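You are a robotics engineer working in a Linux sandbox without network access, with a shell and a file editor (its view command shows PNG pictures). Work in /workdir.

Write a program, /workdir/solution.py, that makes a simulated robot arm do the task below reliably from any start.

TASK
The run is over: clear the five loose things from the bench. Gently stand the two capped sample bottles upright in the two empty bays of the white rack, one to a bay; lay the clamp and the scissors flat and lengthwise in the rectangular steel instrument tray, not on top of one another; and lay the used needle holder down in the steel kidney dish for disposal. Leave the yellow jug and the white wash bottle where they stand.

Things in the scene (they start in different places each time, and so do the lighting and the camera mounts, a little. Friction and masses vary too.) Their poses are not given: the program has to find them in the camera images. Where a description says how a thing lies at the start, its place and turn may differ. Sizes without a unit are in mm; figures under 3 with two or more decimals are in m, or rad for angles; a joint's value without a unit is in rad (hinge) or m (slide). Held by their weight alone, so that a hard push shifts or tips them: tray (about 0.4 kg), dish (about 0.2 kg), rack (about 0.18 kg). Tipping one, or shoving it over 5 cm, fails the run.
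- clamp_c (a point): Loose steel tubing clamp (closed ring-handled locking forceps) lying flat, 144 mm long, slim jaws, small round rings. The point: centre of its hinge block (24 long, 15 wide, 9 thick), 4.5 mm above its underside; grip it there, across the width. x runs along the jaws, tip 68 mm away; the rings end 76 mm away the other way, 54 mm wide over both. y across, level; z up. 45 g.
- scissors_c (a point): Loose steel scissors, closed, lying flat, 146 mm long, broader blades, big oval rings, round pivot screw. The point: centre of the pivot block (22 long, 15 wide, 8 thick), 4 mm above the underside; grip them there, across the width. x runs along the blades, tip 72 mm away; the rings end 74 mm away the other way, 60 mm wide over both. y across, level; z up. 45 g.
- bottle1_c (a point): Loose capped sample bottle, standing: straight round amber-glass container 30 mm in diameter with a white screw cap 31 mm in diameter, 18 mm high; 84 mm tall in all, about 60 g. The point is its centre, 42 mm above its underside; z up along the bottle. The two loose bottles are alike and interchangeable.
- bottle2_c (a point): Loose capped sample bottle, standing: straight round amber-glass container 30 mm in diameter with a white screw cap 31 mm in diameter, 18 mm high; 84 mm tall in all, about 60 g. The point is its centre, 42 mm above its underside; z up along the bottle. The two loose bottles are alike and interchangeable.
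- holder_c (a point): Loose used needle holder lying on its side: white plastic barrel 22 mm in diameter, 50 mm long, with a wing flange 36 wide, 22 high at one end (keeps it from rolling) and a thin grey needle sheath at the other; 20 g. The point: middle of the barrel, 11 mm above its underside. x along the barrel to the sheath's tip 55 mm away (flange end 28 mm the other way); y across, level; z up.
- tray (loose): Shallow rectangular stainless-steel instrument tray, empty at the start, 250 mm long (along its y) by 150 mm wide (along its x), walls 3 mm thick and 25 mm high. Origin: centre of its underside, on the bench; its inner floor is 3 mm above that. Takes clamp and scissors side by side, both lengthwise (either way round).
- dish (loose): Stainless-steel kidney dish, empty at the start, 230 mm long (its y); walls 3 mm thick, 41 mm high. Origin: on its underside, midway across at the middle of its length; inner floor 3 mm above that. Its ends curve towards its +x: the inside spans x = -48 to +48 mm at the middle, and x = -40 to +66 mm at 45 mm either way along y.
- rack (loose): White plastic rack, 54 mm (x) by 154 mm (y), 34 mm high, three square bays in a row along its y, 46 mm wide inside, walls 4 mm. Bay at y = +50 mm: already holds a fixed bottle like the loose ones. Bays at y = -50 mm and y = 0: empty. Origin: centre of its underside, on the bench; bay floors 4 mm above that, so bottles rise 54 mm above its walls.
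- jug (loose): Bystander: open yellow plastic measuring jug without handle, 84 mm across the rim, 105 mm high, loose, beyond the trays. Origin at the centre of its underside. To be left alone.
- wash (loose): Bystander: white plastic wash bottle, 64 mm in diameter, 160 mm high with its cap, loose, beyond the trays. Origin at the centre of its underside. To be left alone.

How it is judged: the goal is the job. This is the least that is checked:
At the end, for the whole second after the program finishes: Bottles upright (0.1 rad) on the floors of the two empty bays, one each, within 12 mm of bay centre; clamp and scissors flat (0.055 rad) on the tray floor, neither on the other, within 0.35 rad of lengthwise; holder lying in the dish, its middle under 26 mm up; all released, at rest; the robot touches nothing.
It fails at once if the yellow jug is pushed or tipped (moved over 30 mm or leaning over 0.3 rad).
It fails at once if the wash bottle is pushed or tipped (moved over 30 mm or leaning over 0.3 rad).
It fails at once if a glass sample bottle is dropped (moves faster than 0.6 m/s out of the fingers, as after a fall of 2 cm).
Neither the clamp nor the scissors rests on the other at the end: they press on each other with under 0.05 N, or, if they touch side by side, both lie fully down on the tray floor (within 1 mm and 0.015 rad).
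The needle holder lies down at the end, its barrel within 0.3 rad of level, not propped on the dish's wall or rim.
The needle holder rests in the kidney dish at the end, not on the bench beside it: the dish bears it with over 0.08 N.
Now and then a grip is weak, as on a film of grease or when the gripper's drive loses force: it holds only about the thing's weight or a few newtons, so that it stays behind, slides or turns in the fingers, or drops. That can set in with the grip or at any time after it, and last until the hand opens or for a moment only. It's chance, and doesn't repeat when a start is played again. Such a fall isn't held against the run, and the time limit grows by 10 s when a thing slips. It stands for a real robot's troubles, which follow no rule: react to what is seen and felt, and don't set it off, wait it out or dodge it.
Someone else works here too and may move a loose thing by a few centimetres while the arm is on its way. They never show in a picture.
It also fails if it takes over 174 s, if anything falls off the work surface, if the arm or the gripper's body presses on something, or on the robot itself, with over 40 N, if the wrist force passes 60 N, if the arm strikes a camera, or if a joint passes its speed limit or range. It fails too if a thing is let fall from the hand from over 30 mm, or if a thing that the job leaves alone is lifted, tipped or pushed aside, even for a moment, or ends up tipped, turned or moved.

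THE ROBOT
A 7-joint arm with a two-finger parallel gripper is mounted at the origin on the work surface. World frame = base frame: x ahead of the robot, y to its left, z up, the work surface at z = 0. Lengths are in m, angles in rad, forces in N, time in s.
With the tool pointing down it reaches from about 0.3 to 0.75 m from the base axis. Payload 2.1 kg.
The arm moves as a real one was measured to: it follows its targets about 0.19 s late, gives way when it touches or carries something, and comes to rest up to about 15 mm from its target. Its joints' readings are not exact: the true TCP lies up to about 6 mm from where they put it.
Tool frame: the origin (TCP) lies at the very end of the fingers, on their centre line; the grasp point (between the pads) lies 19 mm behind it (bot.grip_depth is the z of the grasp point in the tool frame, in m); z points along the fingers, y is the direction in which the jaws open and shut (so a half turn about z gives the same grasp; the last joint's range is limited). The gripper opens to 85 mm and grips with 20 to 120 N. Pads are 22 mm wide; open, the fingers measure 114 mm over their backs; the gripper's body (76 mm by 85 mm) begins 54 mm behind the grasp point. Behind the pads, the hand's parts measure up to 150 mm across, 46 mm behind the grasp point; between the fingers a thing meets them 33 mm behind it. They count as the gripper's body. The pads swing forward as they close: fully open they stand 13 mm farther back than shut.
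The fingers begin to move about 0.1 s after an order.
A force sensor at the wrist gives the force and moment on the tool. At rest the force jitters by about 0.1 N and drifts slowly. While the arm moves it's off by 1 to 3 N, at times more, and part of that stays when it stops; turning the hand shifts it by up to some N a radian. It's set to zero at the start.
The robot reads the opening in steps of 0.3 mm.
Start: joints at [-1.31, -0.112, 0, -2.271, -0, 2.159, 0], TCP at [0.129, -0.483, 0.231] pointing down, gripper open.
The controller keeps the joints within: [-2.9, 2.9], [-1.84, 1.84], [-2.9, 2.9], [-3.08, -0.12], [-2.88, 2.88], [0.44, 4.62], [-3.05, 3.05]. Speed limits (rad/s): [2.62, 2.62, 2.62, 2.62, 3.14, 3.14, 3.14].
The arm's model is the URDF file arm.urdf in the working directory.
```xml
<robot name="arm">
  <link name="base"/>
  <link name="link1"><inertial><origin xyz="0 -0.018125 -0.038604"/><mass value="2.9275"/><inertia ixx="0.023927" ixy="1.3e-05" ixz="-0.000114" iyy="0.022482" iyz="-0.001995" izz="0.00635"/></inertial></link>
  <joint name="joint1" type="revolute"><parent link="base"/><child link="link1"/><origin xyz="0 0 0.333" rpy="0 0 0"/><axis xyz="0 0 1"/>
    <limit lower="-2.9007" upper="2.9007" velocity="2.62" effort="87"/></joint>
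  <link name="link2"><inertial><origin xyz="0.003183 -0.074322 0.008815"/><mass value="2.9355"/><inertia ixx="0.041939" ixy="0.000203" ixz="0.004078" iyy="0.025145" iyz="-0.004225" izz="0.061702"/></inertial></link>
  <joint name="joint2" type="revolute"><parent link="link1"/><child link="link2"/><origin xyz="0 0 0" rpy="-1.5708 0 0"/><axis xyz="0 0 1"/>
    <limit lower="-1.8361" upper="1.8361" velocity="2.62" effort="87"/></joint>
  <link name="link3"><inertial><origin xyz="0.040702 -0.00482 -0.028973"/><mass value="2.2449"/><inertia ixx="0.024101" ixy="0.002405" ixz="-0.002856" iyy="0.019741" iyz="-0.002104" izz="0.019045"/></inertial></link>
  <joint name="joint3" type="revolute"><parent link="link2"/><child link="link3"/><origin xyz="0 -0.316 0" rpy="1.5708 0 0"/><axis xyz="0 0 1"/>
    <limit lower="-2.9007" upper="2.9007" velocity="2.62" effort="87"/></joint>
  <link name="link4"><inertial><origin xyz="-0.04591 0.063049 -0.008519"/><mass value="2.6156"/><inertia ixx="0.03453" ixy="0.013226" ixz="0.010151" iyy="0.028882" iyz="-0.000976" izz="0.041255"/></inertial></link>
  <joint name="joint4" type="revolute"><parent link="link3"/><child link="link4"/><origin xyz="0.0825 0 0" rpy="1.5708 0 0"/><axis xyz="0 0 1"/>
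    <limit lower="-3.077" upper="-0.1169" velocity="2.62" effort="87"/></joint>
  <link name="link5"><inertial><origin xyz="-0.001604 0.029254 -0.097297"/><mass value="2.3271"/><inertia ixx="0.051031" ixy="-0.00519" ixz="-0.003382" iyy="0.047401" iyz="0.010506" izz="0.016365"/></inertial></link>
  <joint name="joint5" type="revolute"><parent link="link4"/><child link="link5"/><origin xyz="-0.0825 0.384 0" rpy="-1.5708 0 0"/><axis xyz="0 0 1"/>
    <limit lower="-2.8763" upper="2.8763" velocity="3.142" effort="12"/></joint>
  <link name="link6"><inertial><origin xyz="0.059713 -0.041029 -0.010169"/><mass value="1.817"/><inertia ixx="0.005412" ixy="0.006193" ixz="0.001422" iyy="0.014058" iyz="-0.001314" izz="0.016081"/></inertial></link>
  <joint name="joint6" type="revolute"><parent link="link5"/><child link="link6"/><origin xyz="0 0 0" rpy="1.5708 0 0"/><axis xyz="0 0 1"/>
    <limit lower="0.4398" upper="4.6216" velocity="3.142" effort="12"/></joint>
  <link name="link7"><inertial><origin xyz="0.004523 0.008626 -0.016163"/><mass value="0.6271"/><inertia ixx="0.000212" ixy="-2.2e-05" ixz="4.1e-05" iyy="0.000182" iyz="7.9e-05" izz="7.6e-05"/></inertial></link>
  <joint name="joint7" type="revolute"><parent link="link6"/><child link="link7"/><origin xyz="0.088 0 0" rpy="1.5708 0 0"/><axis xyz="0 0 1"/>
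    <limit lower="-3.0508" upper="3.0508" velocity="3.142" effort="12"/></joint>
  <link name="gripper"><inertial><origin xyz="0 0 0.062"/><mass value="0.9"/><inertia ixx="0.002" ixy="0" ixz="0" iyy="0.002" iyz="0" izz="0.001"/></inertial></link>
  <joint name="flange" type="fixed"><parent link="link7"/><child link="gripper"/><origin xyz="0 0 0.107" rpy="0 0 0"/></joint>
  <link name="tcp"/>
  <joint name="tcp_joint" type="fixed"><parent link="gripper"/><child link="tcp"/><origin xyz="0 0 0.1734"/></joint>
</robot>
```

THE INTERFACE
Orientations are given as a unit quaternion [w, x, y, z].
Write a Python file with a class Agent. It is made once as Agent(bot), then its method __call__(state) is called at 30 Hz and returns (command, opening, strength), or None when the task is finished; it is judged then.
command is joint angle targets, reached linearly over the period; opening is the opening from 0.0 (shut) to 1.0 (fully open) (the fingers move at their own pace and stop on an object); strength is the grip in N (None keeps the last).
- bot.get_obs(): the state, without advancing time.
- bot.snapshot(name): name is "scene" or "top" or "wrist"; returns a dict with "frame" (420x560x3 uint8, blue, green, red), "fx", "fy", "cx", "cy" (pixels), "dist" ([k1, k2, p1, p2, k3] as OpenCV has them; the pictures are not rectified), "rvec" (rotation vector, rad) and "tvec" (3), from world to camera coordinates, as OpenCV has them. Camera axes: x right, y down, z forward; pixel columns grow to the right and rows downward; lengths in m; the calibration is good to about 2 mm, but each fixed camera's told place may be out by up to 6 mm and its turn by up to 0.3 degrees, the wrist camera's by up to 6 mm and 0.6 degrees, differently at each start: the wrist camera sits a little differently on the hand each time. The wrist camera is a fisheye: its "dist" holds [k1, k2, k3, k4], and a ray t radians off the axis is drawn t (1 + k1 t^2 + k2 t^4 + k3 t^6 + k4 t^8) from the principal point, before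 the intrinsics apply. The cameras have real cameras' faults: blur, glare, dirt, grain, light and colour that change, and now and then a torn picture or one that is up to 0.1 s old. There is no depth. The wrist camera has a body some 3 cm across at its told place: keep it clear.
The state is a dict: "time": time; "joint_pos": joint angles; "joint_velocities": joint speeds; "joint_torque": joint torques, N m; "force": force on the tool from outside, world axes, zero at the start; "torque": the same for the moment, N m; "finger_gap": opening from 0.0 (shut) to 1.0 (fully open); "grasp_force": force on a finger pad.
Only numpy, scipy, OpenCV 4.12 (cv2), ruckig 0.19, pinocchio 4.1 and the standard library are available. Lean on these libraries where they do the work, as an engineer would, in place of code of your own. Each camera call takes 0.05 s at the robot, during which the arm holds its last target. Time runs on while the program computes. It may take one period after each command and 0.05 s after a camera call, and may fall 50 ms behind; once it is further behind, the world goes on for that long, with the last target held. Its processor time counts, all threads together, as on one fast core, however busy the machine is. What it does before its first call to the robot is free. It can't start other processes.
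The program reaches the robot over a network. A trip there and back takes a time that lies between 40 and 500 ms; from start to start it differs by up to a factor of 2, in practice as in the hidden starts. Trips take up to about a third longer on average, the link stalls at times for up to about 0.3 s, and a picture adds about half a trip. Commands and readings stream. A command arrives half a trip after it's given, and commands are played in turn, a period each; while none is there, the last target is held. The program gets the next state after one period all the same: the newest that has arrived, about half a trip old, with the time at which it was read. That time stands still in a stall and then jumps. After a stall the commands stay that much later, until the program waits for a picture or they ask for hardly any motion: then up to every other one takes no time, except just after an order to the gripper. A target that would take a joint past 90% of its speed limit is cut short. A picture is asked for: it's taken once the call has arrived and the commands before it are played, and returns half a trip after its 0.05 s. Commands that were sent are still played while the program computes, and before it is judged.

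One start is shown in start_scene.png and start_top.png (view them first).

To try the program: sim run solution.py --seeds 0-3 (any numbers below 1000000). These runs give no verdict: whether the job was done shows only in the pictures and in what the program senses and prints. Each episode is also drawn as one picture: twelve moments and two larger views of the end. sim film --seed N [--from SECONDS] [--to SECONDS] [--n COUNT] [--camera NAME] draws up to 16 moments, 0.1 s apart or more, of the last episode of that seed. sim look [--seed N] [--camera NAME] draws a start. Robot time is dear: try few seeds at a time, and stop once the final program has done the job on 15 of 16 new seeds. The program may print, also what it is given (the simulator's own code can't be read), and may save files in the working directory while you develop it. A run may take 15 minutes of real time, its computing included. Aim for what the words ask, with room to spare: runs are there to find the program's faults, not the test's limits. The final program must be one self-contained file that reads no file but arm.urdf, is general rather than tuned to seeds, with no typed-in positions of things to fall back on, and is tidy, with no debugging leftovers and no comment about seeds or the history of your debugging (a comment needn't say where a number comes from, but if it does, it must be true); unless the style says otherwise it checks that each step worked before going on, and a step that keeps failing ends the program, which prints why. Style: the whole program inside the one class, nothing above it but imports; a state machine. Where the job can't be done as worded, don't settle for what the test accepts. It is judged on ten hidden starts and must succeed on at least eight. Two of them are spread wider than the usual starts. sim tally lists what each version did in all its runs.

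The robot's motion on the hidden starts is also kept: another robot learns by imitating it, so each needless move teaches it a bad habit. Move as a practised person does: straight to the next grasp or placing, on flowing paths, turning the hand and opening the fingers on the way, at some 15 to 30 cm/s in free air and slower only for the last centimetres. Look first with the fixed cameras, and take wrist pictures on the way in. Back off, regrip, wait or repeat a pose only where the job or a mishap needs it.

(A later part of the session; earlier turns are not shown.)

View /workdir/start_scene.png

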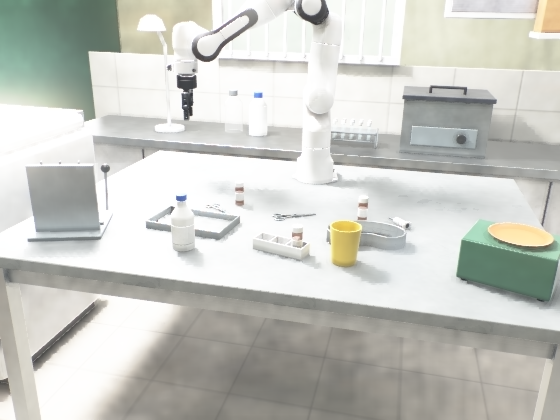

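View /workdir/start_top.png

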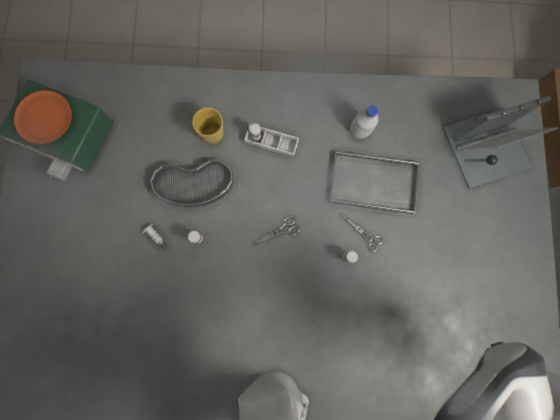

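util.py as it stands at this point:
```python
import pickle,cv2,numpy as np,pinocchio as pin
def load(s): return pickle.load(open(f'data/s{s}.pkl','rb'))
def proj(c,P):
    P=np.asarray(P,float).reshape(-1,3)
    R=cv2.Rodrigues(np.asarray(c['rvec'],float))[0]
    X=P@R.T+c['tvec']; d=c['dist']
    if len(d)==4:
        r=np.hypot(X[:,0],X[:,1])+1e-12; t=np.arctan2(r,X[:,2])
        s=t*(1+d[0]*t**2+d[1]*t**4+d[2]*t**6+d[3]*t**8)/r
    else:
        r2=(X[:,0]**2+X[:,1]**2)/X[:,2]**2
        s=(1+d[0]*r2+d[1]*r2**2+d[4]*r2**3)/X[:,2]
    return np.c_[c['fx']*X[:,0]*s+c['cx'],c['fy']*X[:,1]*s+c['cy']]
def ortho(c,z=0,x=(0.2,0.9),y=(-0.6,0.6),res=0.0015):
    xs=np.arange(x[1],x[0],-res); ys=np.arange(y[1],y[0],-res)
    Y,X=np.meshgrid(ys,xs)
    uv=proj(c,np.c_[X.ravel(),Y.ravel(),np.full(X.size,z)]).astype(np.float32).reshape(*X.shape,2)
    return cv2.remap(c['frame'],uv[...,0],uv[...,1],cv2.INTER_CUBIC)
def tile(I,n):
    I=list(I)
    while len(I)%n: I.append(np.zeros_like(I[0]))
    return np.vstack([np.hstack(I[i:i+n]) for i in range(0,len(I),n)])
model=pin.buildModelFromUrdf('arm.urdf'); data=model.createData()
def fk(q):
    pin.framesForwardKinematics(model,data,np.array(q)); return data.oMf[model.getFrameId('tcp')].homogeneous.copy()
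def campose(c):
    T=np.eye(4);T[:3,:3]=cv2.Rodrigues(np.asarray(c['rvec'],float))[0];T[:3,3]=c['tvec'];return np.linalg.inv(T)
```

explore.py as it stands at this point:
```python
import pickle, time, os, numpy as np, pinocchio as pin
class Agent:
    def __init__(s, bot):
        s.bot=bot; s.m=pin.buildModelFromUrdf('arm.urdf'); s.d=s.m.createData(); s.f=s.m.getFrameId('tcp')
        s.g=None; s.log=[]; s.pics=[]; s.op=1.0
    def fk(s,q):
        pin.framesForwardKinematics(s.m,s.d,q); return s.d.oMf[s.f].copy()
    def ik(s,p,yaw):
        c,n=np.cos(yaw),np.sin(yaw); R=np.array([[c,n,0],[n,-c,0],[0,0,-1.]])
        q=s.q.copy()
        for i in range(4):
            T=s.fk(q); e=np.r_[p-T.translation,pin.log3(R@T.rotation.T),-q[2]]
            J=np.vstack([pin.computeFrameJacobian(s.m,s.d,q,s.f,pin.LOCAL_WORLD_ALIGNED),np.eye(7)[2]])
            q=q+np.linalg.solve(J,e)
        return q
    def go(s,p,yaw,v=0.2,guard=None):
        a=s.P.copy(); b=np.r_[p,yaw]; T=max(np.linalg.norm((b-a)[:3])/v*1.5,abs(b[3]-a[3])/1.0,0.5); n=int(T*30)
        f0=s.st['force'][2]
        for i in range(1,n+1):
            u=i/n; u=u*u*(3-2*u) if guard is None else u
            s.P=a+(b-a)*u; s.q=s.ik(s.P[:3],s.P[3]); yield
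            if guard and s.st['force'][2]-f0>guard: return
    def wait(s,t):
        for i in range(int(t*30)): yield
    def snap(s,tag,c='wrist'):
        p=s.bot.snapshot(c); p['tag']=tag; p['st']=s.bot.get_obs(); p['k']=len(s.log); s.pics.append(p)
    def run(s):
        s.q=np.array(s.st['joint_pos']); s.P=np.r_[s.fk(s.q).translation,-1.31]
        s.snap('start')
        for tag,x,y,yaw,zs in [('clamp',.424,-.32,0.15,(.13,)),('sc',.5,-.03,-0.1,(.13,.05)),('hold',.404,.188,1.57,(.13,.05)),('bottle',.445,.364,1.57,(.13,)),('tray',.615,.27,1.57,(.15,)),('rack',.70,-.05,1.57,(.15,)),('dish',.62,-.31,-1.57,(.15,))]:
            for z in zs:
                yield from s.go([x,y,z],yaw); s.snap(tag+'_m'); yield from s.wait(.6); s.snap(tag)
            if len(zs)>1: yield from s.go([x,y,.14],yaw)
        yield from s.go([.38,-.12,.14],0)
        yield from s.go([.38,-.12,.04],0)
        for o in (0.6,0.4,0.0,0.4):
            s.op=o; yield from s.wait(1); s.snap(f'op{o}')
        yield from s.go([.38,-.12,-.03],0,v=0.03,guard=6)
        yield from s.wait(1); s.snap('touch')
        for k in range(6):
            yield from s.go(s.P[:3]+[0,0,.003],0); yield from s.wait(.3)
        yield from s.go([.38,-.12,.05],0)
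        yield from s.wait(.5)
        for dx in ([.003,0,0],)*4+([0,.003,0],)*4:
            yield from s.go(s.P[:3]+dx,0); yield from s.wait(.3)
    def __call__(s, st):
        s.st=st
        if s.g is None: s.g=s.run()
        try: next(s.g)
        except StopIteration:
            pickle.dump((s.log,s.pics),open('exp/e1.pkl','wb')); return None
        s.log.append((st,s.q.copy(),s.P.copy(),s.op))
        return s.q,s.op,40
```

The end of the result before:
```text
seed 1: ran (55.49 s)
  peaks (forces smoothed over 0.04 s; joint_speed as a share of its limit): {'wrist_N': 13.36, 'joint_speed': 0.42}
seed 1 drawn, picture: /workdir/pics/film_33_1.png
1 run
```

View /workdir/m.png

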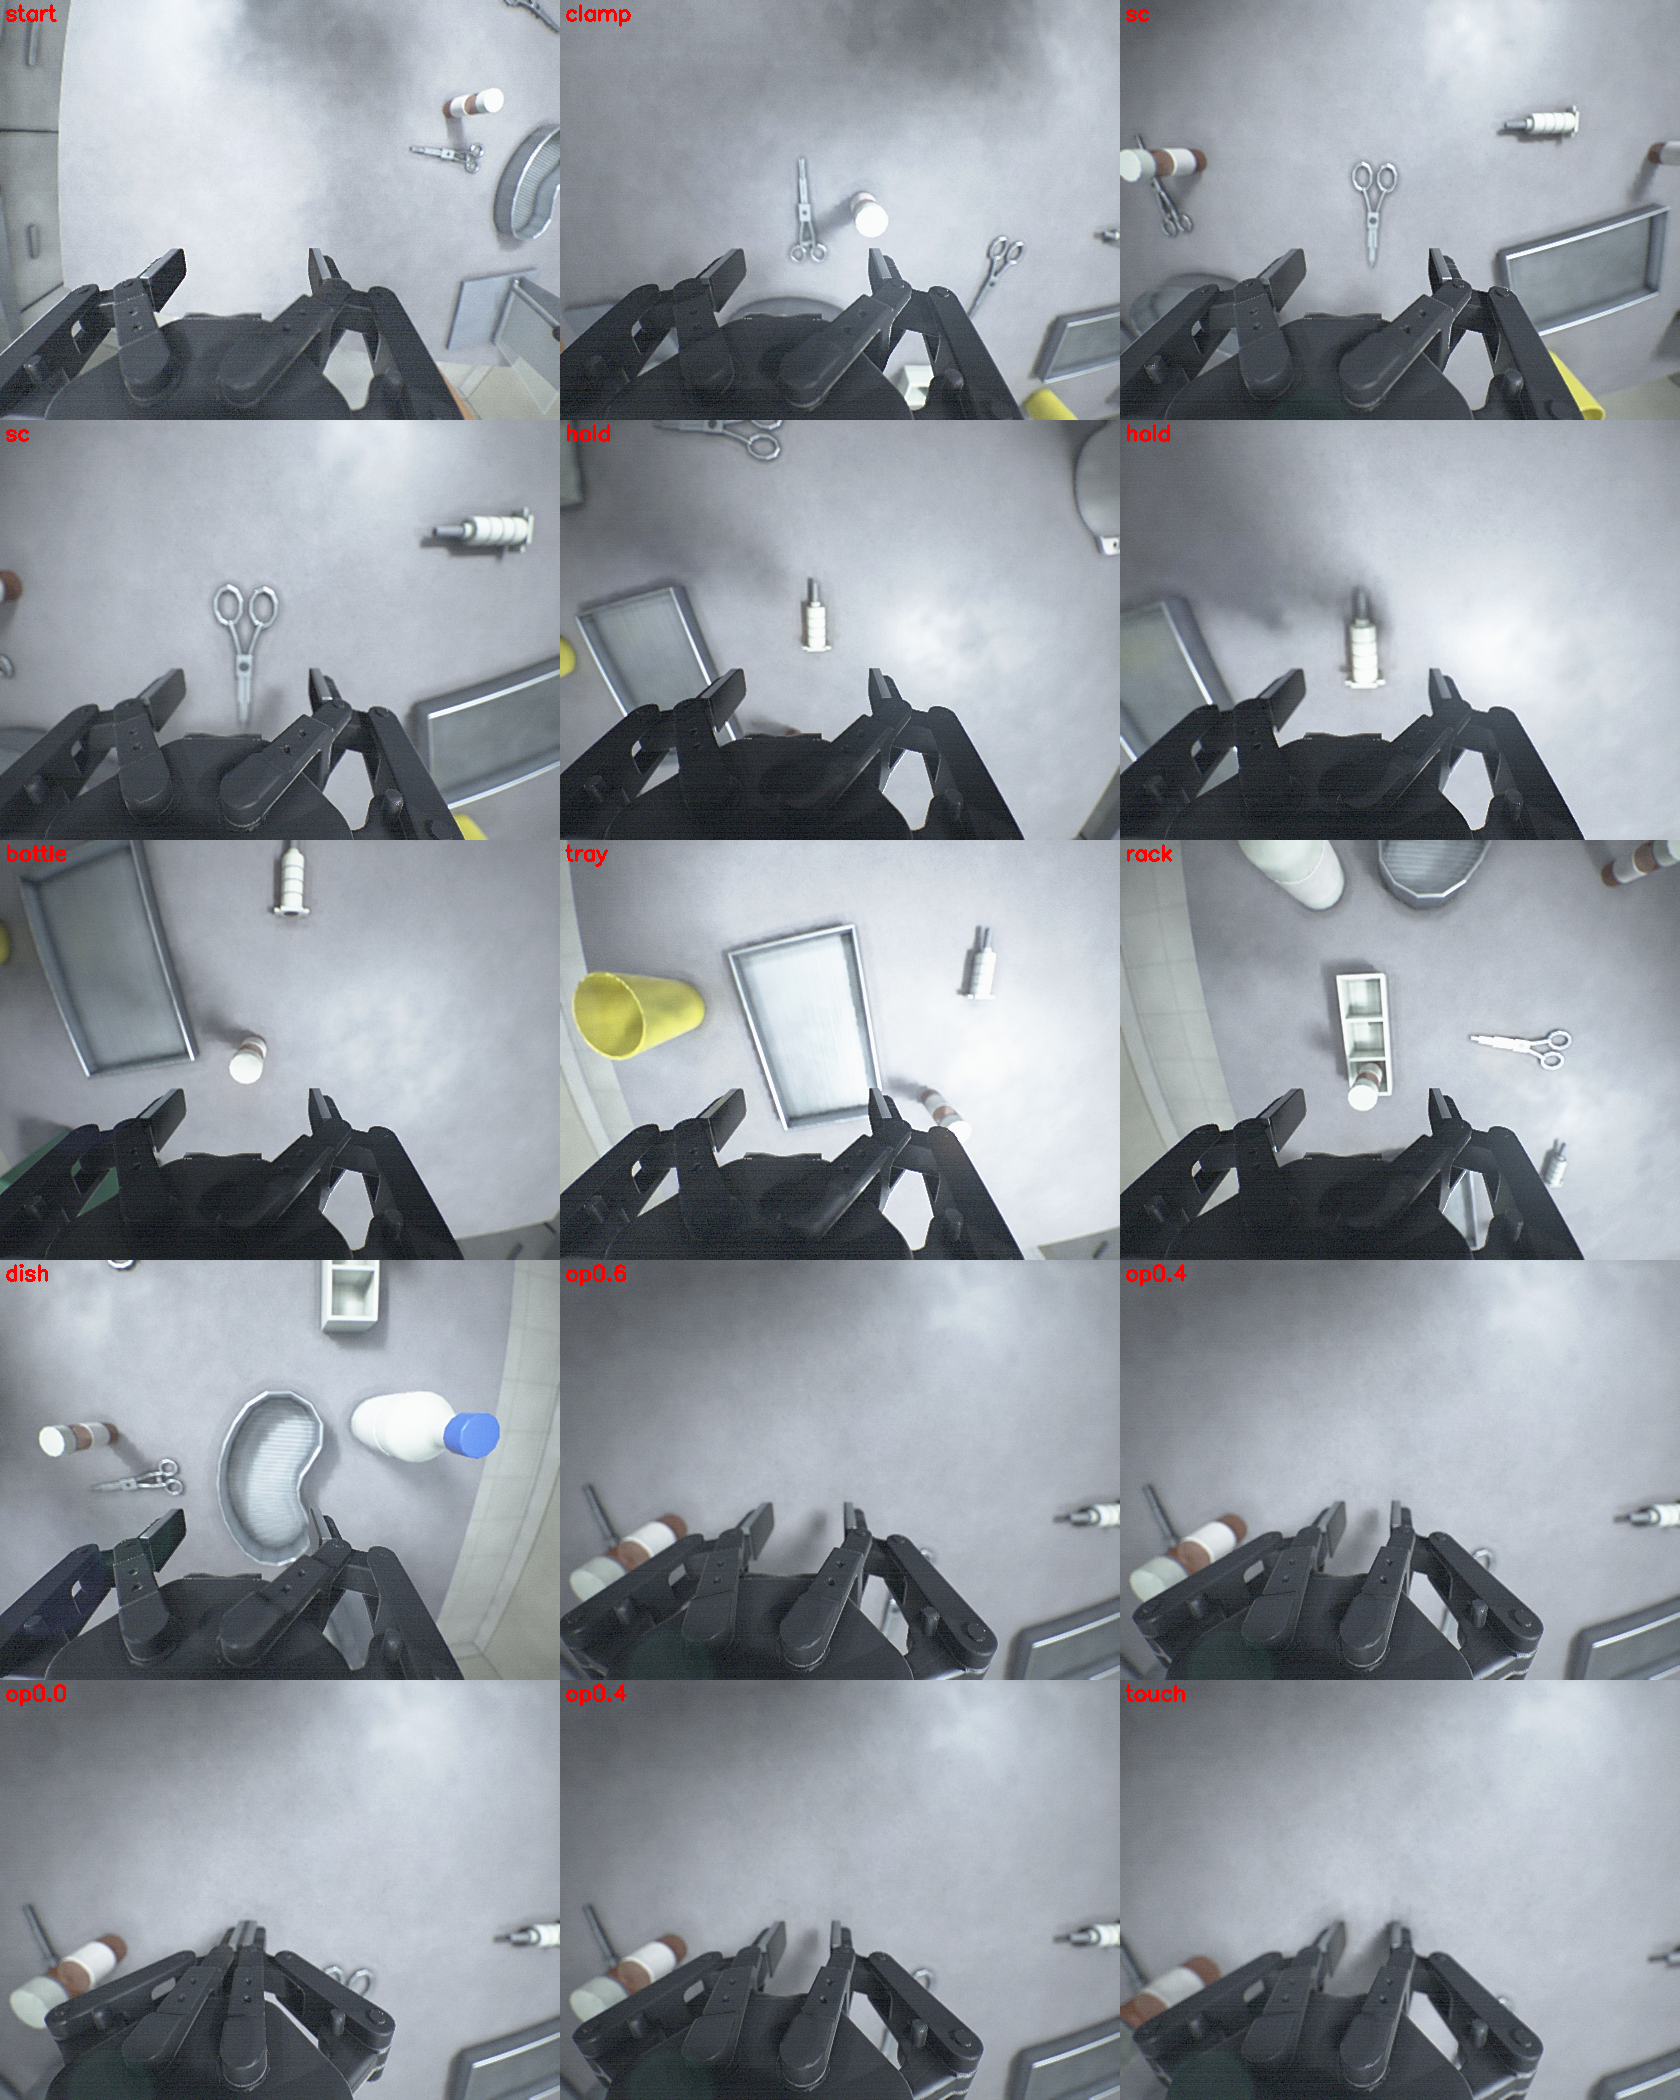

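```bash
cd /workdir; cat >> util.py <<'E'
def plot(series,W=1700,H=220,xr=None):
    out=[]
    cols=[(0,0,255),(0,150,0),(255,0,0),(0,0,0),(200,0,200),(0,160,200),(150,150,0)]
    for name,t,Y in series:
        t=np.asarray(t);Y=np.asarray(Y).reshape(len(t),-1)
        if xr: m=(t>=xr[0])&(t<=xr[1]); t=t[m];Y=Y[m]
        im=np.full((H,W,3),255,np.uint8); lo,hi=Y.min(),Y.max()+1e-9
        X=lambda t_:50+(t_-t[0])/(t[-1]-t[0])*(W-60); V=lambda y:H-15-(y-lo)/(hi-lo)*(H-30)
        for v in np.linspace(lo,hi,5): cv2.line(im,(50,int(V(v))),(W,int(V(v))),(220,)*3); cv2.putText(im,f'{v:.3g}',(0,int(V(v))+4),0,.4,(0,0,0))
        if lo<0<hi: cv2.line(im,(50,int(V(0))),(W,int(V(0))),(120,)*3)
        for v in np.arange(np.ceil(t[0]),t[-1],max(1,int((t[-1]-t[0])/30))): cv2.line(im,(int(X(v)),0),(int(X(v)),H),(230,)*3); cv2.putText(im,f'{v:.0f}',(int(X(v)),H-2),0,.4,(0,0,0))
        for k in range(Y.shape[1]): cv2.polylines(im,[np.c_[X(t),V(Y[:,k])].astype(np.int32)],False,cols[k%7],1,cv2.LINE_AA)
        cv2.putText(im,name,(60,14),0,.5,(0,0,0)); out.append(im)
    return np.vstack(out)
E
python - <<'E'
from util import *
np.set_printoptions(precision=4,suppress=True,linewidth=150)
log,pics=pickle.load(open('exp/e1.pkl','rb'))
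t=np.array([l[0]['time'] for l in log]); Q=np.array([l[0]['joint_pos'] for l in log]); C=np.array([l[1] for l in log]); P=np.array([l[2] for l in log])
X=np.array([fk(q)[:3,3] for q in Q]); F=np.array([l[0]['force'] for l in log]); k=np.arange(len(t))/30
for d in (8,10,12,14,16): print(d,np.sqrt(((Q[d:]-C[:-d])**2).mean()))
d=12
cv2.imwrite('m.png',plot([('pos',k,np.c_[X,P[:,:3]]),('err mm',k[d:],1e3*(X[d:]-P[:-d,:3])),('qerr mrad',k[d:],np.clip(1e3*(Q[d:]-C[:-d]),-30,30)),('F',k,F),('gap',k,np.c_[[l[0]['finger_gap'] for l in log],[l[3] for l in log]]),('t-k',k,t-k)],H=280))
Tc=np.linalg.inv(fk(pics[0]['st']['joint_pos']))@campose(pics[0]); print(Tc)
for p in pics:
    T=campose(p)@np.linalg.inv(Tc); i=p['k']
    print(p['tag'],i/30,p['st']['time'],1e3*(T[:3,3]-fk(p['st']['joint_pos'])[:3,3]),1e3*(T[:3,3]-P[max(i-1,0),:3]),1e3*(p['st']['joint_pos']-C[max(i-1,0)]).round(4))
i0=[p['k'] for p in pics if p['tag']=='touch'][0]
for i in range(i0-55,i0+150,4): print(i,t[i],round(P[i,2]*1e3,1),X[i]*1e3,F[i])
E
```

View /workdir/m.png

```text
8 0.04175041262331406
10 0.03156123112717047
12 0.022478234684197382
14 0.016652407029127774
16 0.01773348278879404
[[-0.      0.9606  0.278  -0.0716]
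 [-1.     -0.0001  0.0003 -0.0192]
 [ 0.0003 -0.278   0.9606 -0.1435]
 [ 0.      0.      0.      1.    ]]
start 0.0 0.225 [-0.  0.  0.] [-0.1399 -0.079   0.0486] [-0.3  1.8 -0.   2.8  0.  -3.4  0.4]
clamp_m 2.6333333333333333 3.2083 [-3.8961 -1.5843  1.5927] [-11.179    3.4344   0.3164] [ -6.2 -10.2   5.3 -13.1   0.  -15.1  22.7]
clamp 3.2333333333333334 4.175 [-0.0041  0.0027 -0.0019] [-5.8097  4.5833 -1.3792] [ -5.2  -6.7   5.3  -8.9   0.  -15.1  13.9]
sc_m 5.466666666666667 6.7583 [-0.9027 -4.673  -0.4434] [-6.65   -6.2482 -4.8131] [ -9.3   5.3   5.3  -1.4   0.  -13.6 -17.6]
sc 6.066666666666666 7.7083 [ 0.0023 -0.0016  0.0006] [-5.4223 -0.908  -4.1546] [ -7.9   5.3   5.3  -0.9   0.  -13.6 -12.8]
sc_m 6.666666666666667 8.6583 [ 1.7875 -0.1835 23.6112] [-4.2555 -0.8461 23.536 ] [ -7.9  -4.1   5.3   0.3   0.  -26.  -12.6]
sc 7.266666666666667 9.5833 [ 0.0026 -0.0011 -0.0004] [-4.4522 -0.7398 -5.3   ] [ -7.9  11.5   5.3   4.4   0.  -13.  -12.6]
hold_m 9.7 12.3833 [ 2.9015 -5.98    0.2298] [ 3.8347 -6.8678 -4.7792] [ -8.1  28.4   5.6  24.8   0.  -24.   32.5]
hold 10.3 13.3 [-0.003  -0.0047 -0.001 ] [ 0.6303 -0.2504 -5.0298] [ -6.5  28.4   5.6  24.7   0.  -23.8  13.3]
hold_m 10.9 14.2667 [ 1.856   0.7628 22.9473] [-3.7616 -2.1401 23.9375] [ -6.5  -8.6   5.6  -1.2   0.  -28.7  13.3]
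hold 11.5 15.1833 [-0.0053  0.0004 -0.0006] [-4.5405 -2.37   -4.4689] [ -6.5   9.3   5.6   2.6   0.  -14.3  13.3]
bottle_m 13.5 17.5167 [-2.0946 -6.7916  1.1789] [ -5.5368 -14.097   -1.1195] [-12.1 -22.7   5.6 -43.8   0.   34.6 -17.4]
bottle 14.1 18.5167 [-0.0017  0.0002  0.0016] [-0.246  -2.0368 -3.5937] [ -8.4  -3.9   5.6 -19.5   0.   26.1 -13.1]
tray_m 15.533333333333333 20.3083 [-8.148   3.2053  0.0713] [-12.5609   0.8198  -2.8822] [  3.2 -19.3  -3.7 -41.6   0.   33.2  15.1]
tray 16.133333333333333 21.2667 [-0.0024  0.0004 -0.0001] [-1.3969 -1.8401 -3.2224] [  2.1  -9.1  -3.7 -25.7   0.   26.1  13.2]
rack_m 18.6 24.0833 [-1.9203  4.4439  0.2306] [-5.4824  4.8562 -3.0765] [  4.6 -14.4  -4.4 -34.5   0.   27.8  15.2]
rack 19.2 25.025 [-0.0061 -0.0003 -0.0011] [-2.5468  0.0506 -3.1824] [  4.2 -11.   -4.4 -28.5   0.   25.   14.2]
dish_m 22.333333333333332 28.6167 [ 0.7704  2.2255 -0.3336] [-1.6443  3.8792 -5.9053] [  5.1   1.7  -4.5 -11.    0.    7.  -23.2]
dish 22.933333333333334 29.5083 [ 0.0054 -0.0015  0.0009] [-2.4305  1.5446 -5.5379] [  4.9   1.7  -4.5 -10.9   0.    7.  -10.6]
op0.6 26.933333333333334 33.85 [0.0006 0.0004 0.0005] [-5.1894 -0.5327 -3.6902] [ -5.    8.   -0.2   1.9   0.  -12.6  10.8]
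op0.4 27.933333333333334 35.1917 [ 0.0031 -0.0008  0.0023] [-5.1892 -0.5328 -3.6901] [ -5.    8.   -0.2   1.8   0.  -12.6  10.8]
op0.0 28.933333333333334 36.525 [-0.0009  0.     -0.0003] [-5.1892 -0.5328 -3.69  ] [ -5.    8.   -0.2   1.9   0.  -12.6  10.8]
op0.4 29.933333333333334 37.8667 [-0.0017  0.0007 -0.0011] [-5.1892 -0.5328 -3.69  ] [ -5.    8.   -0.2   1.9   0.  -12.6  10.8]
touch 33.5 41.7917 [-0.001   0.     -0.0009] [-6.6494 -0.0506 11.5137] [ -5.  -48.9  -0.2 -13.3   0.  -51.3  10.8]
950 39.6167 4.7 [ 373.7175 -120.1882   14.3834] [0.6194 0.6505 0.3101]
954 39.7417 2.0 [ 373.451  -120.1005   11.9331] [0.2053 1.1242 0.4019]
958 39.85 -0.7 [ 373.2081 -120.0247    9.7699] [0.1393 0.9993 0.1578]
962 40.0 -3.3 [ 373.0634 -119.9791    6.8177] [ 0.2012  0.948  -0.0209]
966 40.15 -6.0 [ 373.0449 -119.9729    3.9736] [0.1562 1.1604 0.2157]
970 40.275 -8.7 [ 373.1444 -120.0075    1.9909] [0.5127 0.7573 0.3272]
974 40.375 -11.3 [ 373.2311 -120.0322    0.3571] [0.2875 0.9484 0.9991]
978 40.5417 -11.3 [ 373.3912 -120.0626    0.227 ] [-5.1774  2.0552  9.5658]
982 40.6833 -11.3 [ 373.3774 -120.0618    0.2148] [-5.2564  1.7401 10.6099]
986 40.8 -11.3 [ 373.3512 -120.0515    0.1815] [-5.5244  1.7277 12.3465]
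990 40.925 -11.3 [ 373.352  -120.0511    0.1815] [-5.5216  1.9023 12.5842]
994 41.075 -11.3 [ 373.35   -120.0523    0.1797] [-5.6646  1.7199 12.4006]
998 41.2083 -11.3 [ 373.3516 -120.0524    0.181 ] [-5.537   1.7039 12.2452]
1002 41.35 -11.3 [ 373.3494 -120.0508    0.1791] [-5.3654  1.9556 12.5366]
1006 41.825 -11.2 [ 373.3501 -120.0522    0.18  ] [-5.4983  1.7201 12.2739]
1010 41.9583 -10.3 [ 373.3531 -120.0527    0.1818] [-5.4301  1.7952 12.3461]
1014 42.0833 -9.1 [ 373.3502 -120.0534    0.1811] [-5.4098  1.8141 12.3902]
1018 42.225 -8.4 [ 373.3501 -120.051     0.1796] [-5.5274  1.6941 12.3046]
1022 42.3583 -8.3 [ 373.3504 -120.0534    0.1804] [-5.375   1.7764 12.3628]
1026 42.4833 -8.3 [ 373.3501 -120.0511    0.181 ] [-5.6728  1.8915 12.383 ]
1030 42.6083 -8.2 [ 373.3505 -120.0518    0.1807] [-5.6349  1.7501 12.4905]
1034 42.725 -7.3 [ 373.3503 -120.053     0.181 ] [-5.4249  1.9057 12.4618]
1038 42.875 -6.1 [ 373.3494 -120.0505    0.1796] [-5.5166  1.7319 12.4178]
1042 43.025 -5.4 [ 373.3507 -120.0516    0.1815] [-5.7312  1.7415 12.427 ]
1046 43.1583 -5.3 [ 373.3496 -120.053     0.1797] [-5.4515  1.6568 12.2998]
1050 43.2833 -5.3 [ 373.3491 -120.0496    0.1794] [-5.6521  1.953  12.4019]
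1054 43.4333 -5.2 [ 373.3521 -120.0521    0.1817] [-5.579   1.8163 12.3817]
1058 43.5583 -4.3 [ 373.3523 -120.0503    0.1821] [-5.5357  1.7804 12.3358]
1062 43.7 -3.1 [ 373.3487 -120.0535    0.1804] [-5.4315  1.7177 12.2697]
1066 43.8333 -2.4 [ 373.3507 -120.0534    0.1805] [-5.5138  1.8407 12.2359]
1070 43.925 -2.3 [ 373.3565 -120.053     0.1875] [-5.3218  1.6619 12.2089]
1074 44.1 -2.3 [ 373.3733 -120.0575    0.2076] [-5.4151  1.6975 11.0382]
1078 44.2333 -2.2 [ 373.3713 -120.06      0.2083] [-5.3115  1.6757 10.8563]
1082 44.3583 -1.3 [ 373.3737 -120.0582    0.2084] [-5.2155  1.6866 11.0371]
1086 44.5 -0.1 [ 373.3744 -120.0587    0.2104] [-5.1668  1.765  10.7303]
1090 44.6333 0.6 [ 373.3846 -120.0643    0.2228] [-5.175   1.6903 10.156 ]
1094 44.75 0.7 [ 373.3935 -120.0658    0.2349] [-5.1469  1.8466  9.7165]
1098 44.875 0.7 [ 373.406  -120.0693    0.2506] [-4.9633  1.721   8.7905]
1102 45.025 0.8 [ 373.4104 -120.0708    0.2553] [-4.8959  1.8993  8.8508]
1106 45.15 1.7 [ 373.4108 -120.0703    0.255 ] [-4.9474  1.8268  8.5885]
1110 45.2917 2.9 [ 373.4138 -120.0707    0.257 ] [-4.8513  1.8857  8.9389]
1114 45.4333 3.6 [ 373.4203 -120.0744    0.2661] [-4.9929  1.6681  8.2712]
1118 45.55 3.7 [ 373.432  -120.0774    0.2813] [-4.9088  1.7892  7.4999]
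1122 45.7 3.7 [ 373.446  -120.0841    0.2997] [-4.643   1.6368  6.9481]
1126 45.825 3.8 [ 373.4511 -120.0834    0.3046] [-4.4895  1.7505  6.3196]
1130 45.9583 4.7 [ 373.451  -120.0843    0.3048] [-4.4778  1.6676  6.5221]
1134 46.0917 5.9 [ 373.4512 -120.0841    0.3053] [-4.6682  1.7957  6.572 ]
1138 46.2333 6.6 [ 373.463  -120.0886    0.3192] [-4.3803  1.955   5.9851]
1142 46.3583 6.7 [ 373.4785 -120.0925    0.3387] [-4.2274  1.8531  5.0169]
1146 46.5 6.7 [ 373.4935 -120.0981    0.3564] [-4.3523  1.7816  4.394 ]
1150 46.6167 8.8 [ 373.4939 -120.0985    0.3574] [-4.0296  1.6931  4.2093]
1154 46.7583 21.9 [ 373.4925 -120.1007    0.358 ] [-4.1719  1.8721  4.1551]
```

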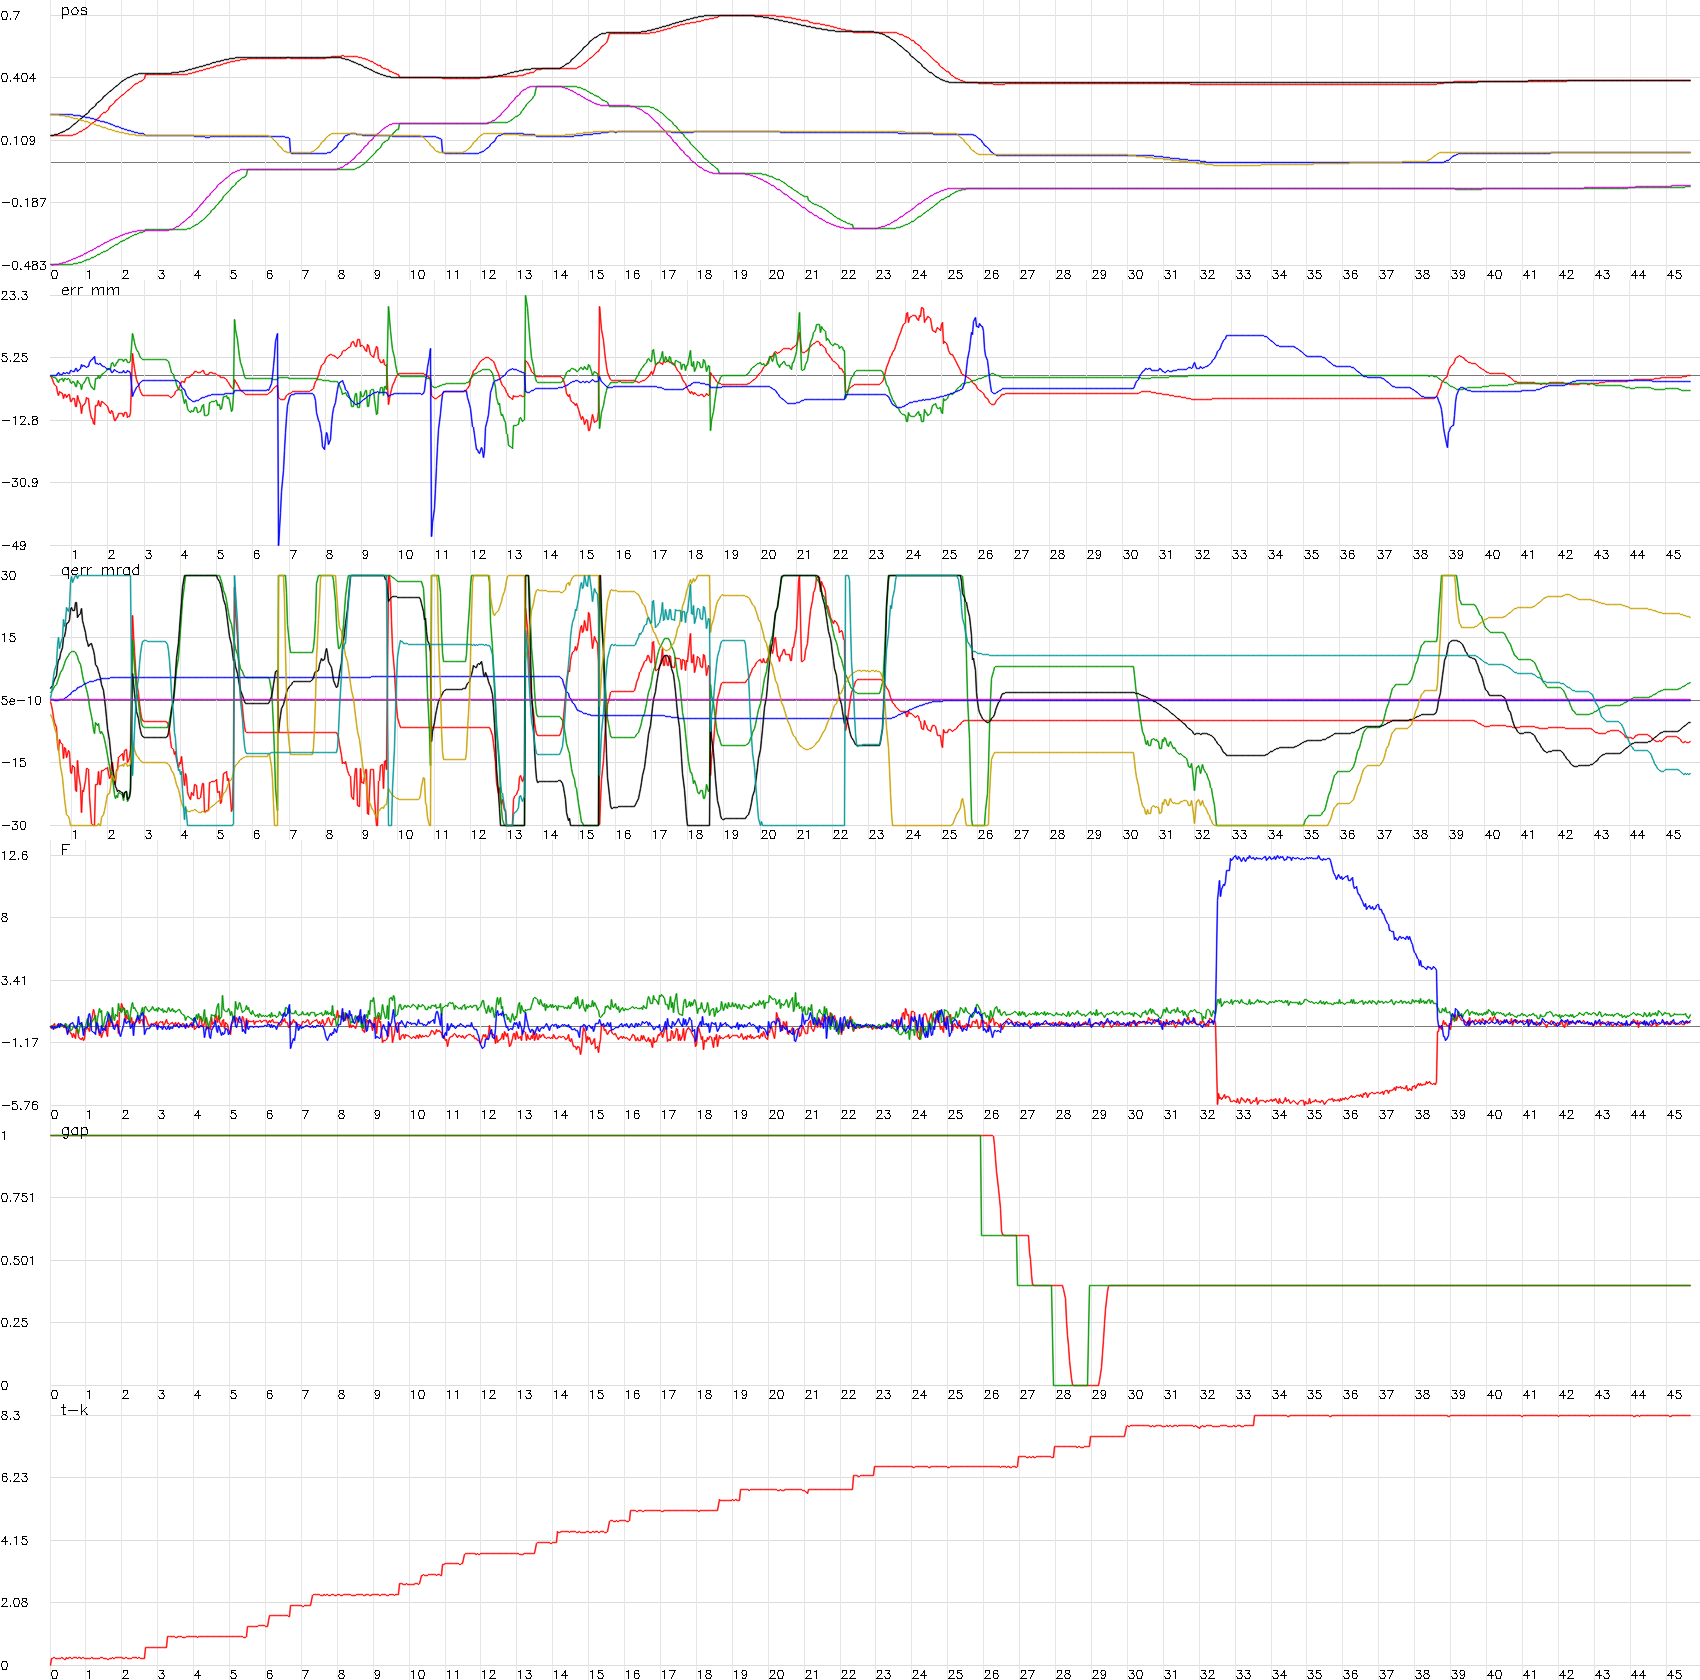

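```bash
cd /workdir; cat > sysid.py <<'E'
from util import *
import sys
from scipy.interpolate import interp1d
from scipy.signal import savgol_filter
np.set_printoptions(precision=3,suppress=True,linewidth=170)
log,pics=pickle.load(open('exp/e1.pkl','rb'))
t=np.array([l[0]['time'] for l in log]); Q=np.array([l[0]['joint_pos'] for l in log]); C=np.array([l[1] for l in log]); V=np.array([l[0]['joint_velocities'] for l in log]); TA=np.array([l[0]['joint_torque'] for l in log]);F=np.array([l[0]['force'] for l in log])
ks=np.array([p['k'] for p in pics])
fid=model.getFrameId('tcp')
G=np.array([pin.computeGeneralizedGravity(model,data,q).copy() for q in Q])
k=np.arange(len(t))/30
cv2.imwrite('m.png',plot([(f'tau-g{j}',k,np.c_[(TA-G)[:,j],np.sign(V[:,j])*(abs(V[:,j])>.01)*.3]) for j in (0,1,3,5,6)],H=280))
from scipy.optimize import least_squares
A=savgol_filter(V,7,2,deriv=1,axis=0)*30
ok=np.array([i>15 and not ((i-ks>-3)&(i-ks<12)).any() and abs(F[i,2])<2.5 for i in range(len(t))])
idx=np.where(ok)[0]
ff=model.getFrameId('gripper')
for frame in (ff,fid):
  J=np.array([pin.computeFrameJacobian(model,data,Q[i],frame,pin.LOCAL_WORLD_ALIGNED).copy() for i in idx]); M=np.array([pin.crba(model,data,Q[i]).copy() for i in idx])
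  JT=np.einsum('nki,nkj->nij',J[:,:3],J[:,:3]); JR=np.einsum('nki,nkj->nij',J[:,3:],J[:,3:])
  Ci=interp1d(np.arange(len(t)),C,axis=0)
  mov=abs(V[idx])>0.02
  Kq=np.array([40,30,50,25,35,25,10.]); Dq=np.array([4,6,5,5,3,2,1.])
  def res(x):
    e=Ci(idx-x[0])-Q[idx]; v=V[idx]
    K=np.diag(Kq)+x[1]*JT+x[2]*JR; D=np.diag(x[5:12])+x[3]*JT+x[4]*JR
    tau=np.einsum('nij,nj->ni',K,e)-np.einsum('nij,nj->ni',D,v)-np.einsum('nij,nj->ni',M,A[idx])-x[12:19]*np.sign(v)-x[19:26]
    return tau[mov]
  r=least_squares(res,np.r_[8,400,15,37,2,Dq,np.ones(7)*.5,np.zeros(7)],loss='soft_l1',f_scale=.1)
  print(r.x[:5],r.x[5:12],r.x[12:19],r.x[19:],np.median(abs(r.fun)),sep='\n')
  # static
  for p in pics:
    if not p['tag'].endswith('_m') and p['k']>0:
        q=p['st']['joint_pos']; j=pin.computeFrameJacobian(model,data,q,frame,pin.LOCAL_WORLD_ALIGNED)
        K=np.diag(Kq)+j.T@np.diag([r.x[1]]*3+[r.x[2]]*3)@j
        jt=pin.computeFrameJacobian(model,data,q,fid,pin.LOCAL_WORLD_ALIGNED)
        print(p['tag'],K@(C[p['k']-1]-q), jt[:3].T@p['st']['force'] if p['tag']=='touch' else '')
E
python sysid.py
```

View /workdir/m.png

```text
Traceback (most recent call last):
  File "/workdir/sysid.py", line 29, in <module>
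    r=least_squares(res,np.r_[8,400,15,37,2,Dq,np.ones(7)*.5,np.zeros(7)],loss='soft_l1',f_scale=.1)
  File "/workdir/sysid.py", line 25, in res
    e=Ci(idx-x[0])-Q[idx]; v=V[idx]
      ~~^^^^^^^^^^
ValueError: A value (-77.33282962199044) in x_new is below the interpolation range's minimum value (0).
```

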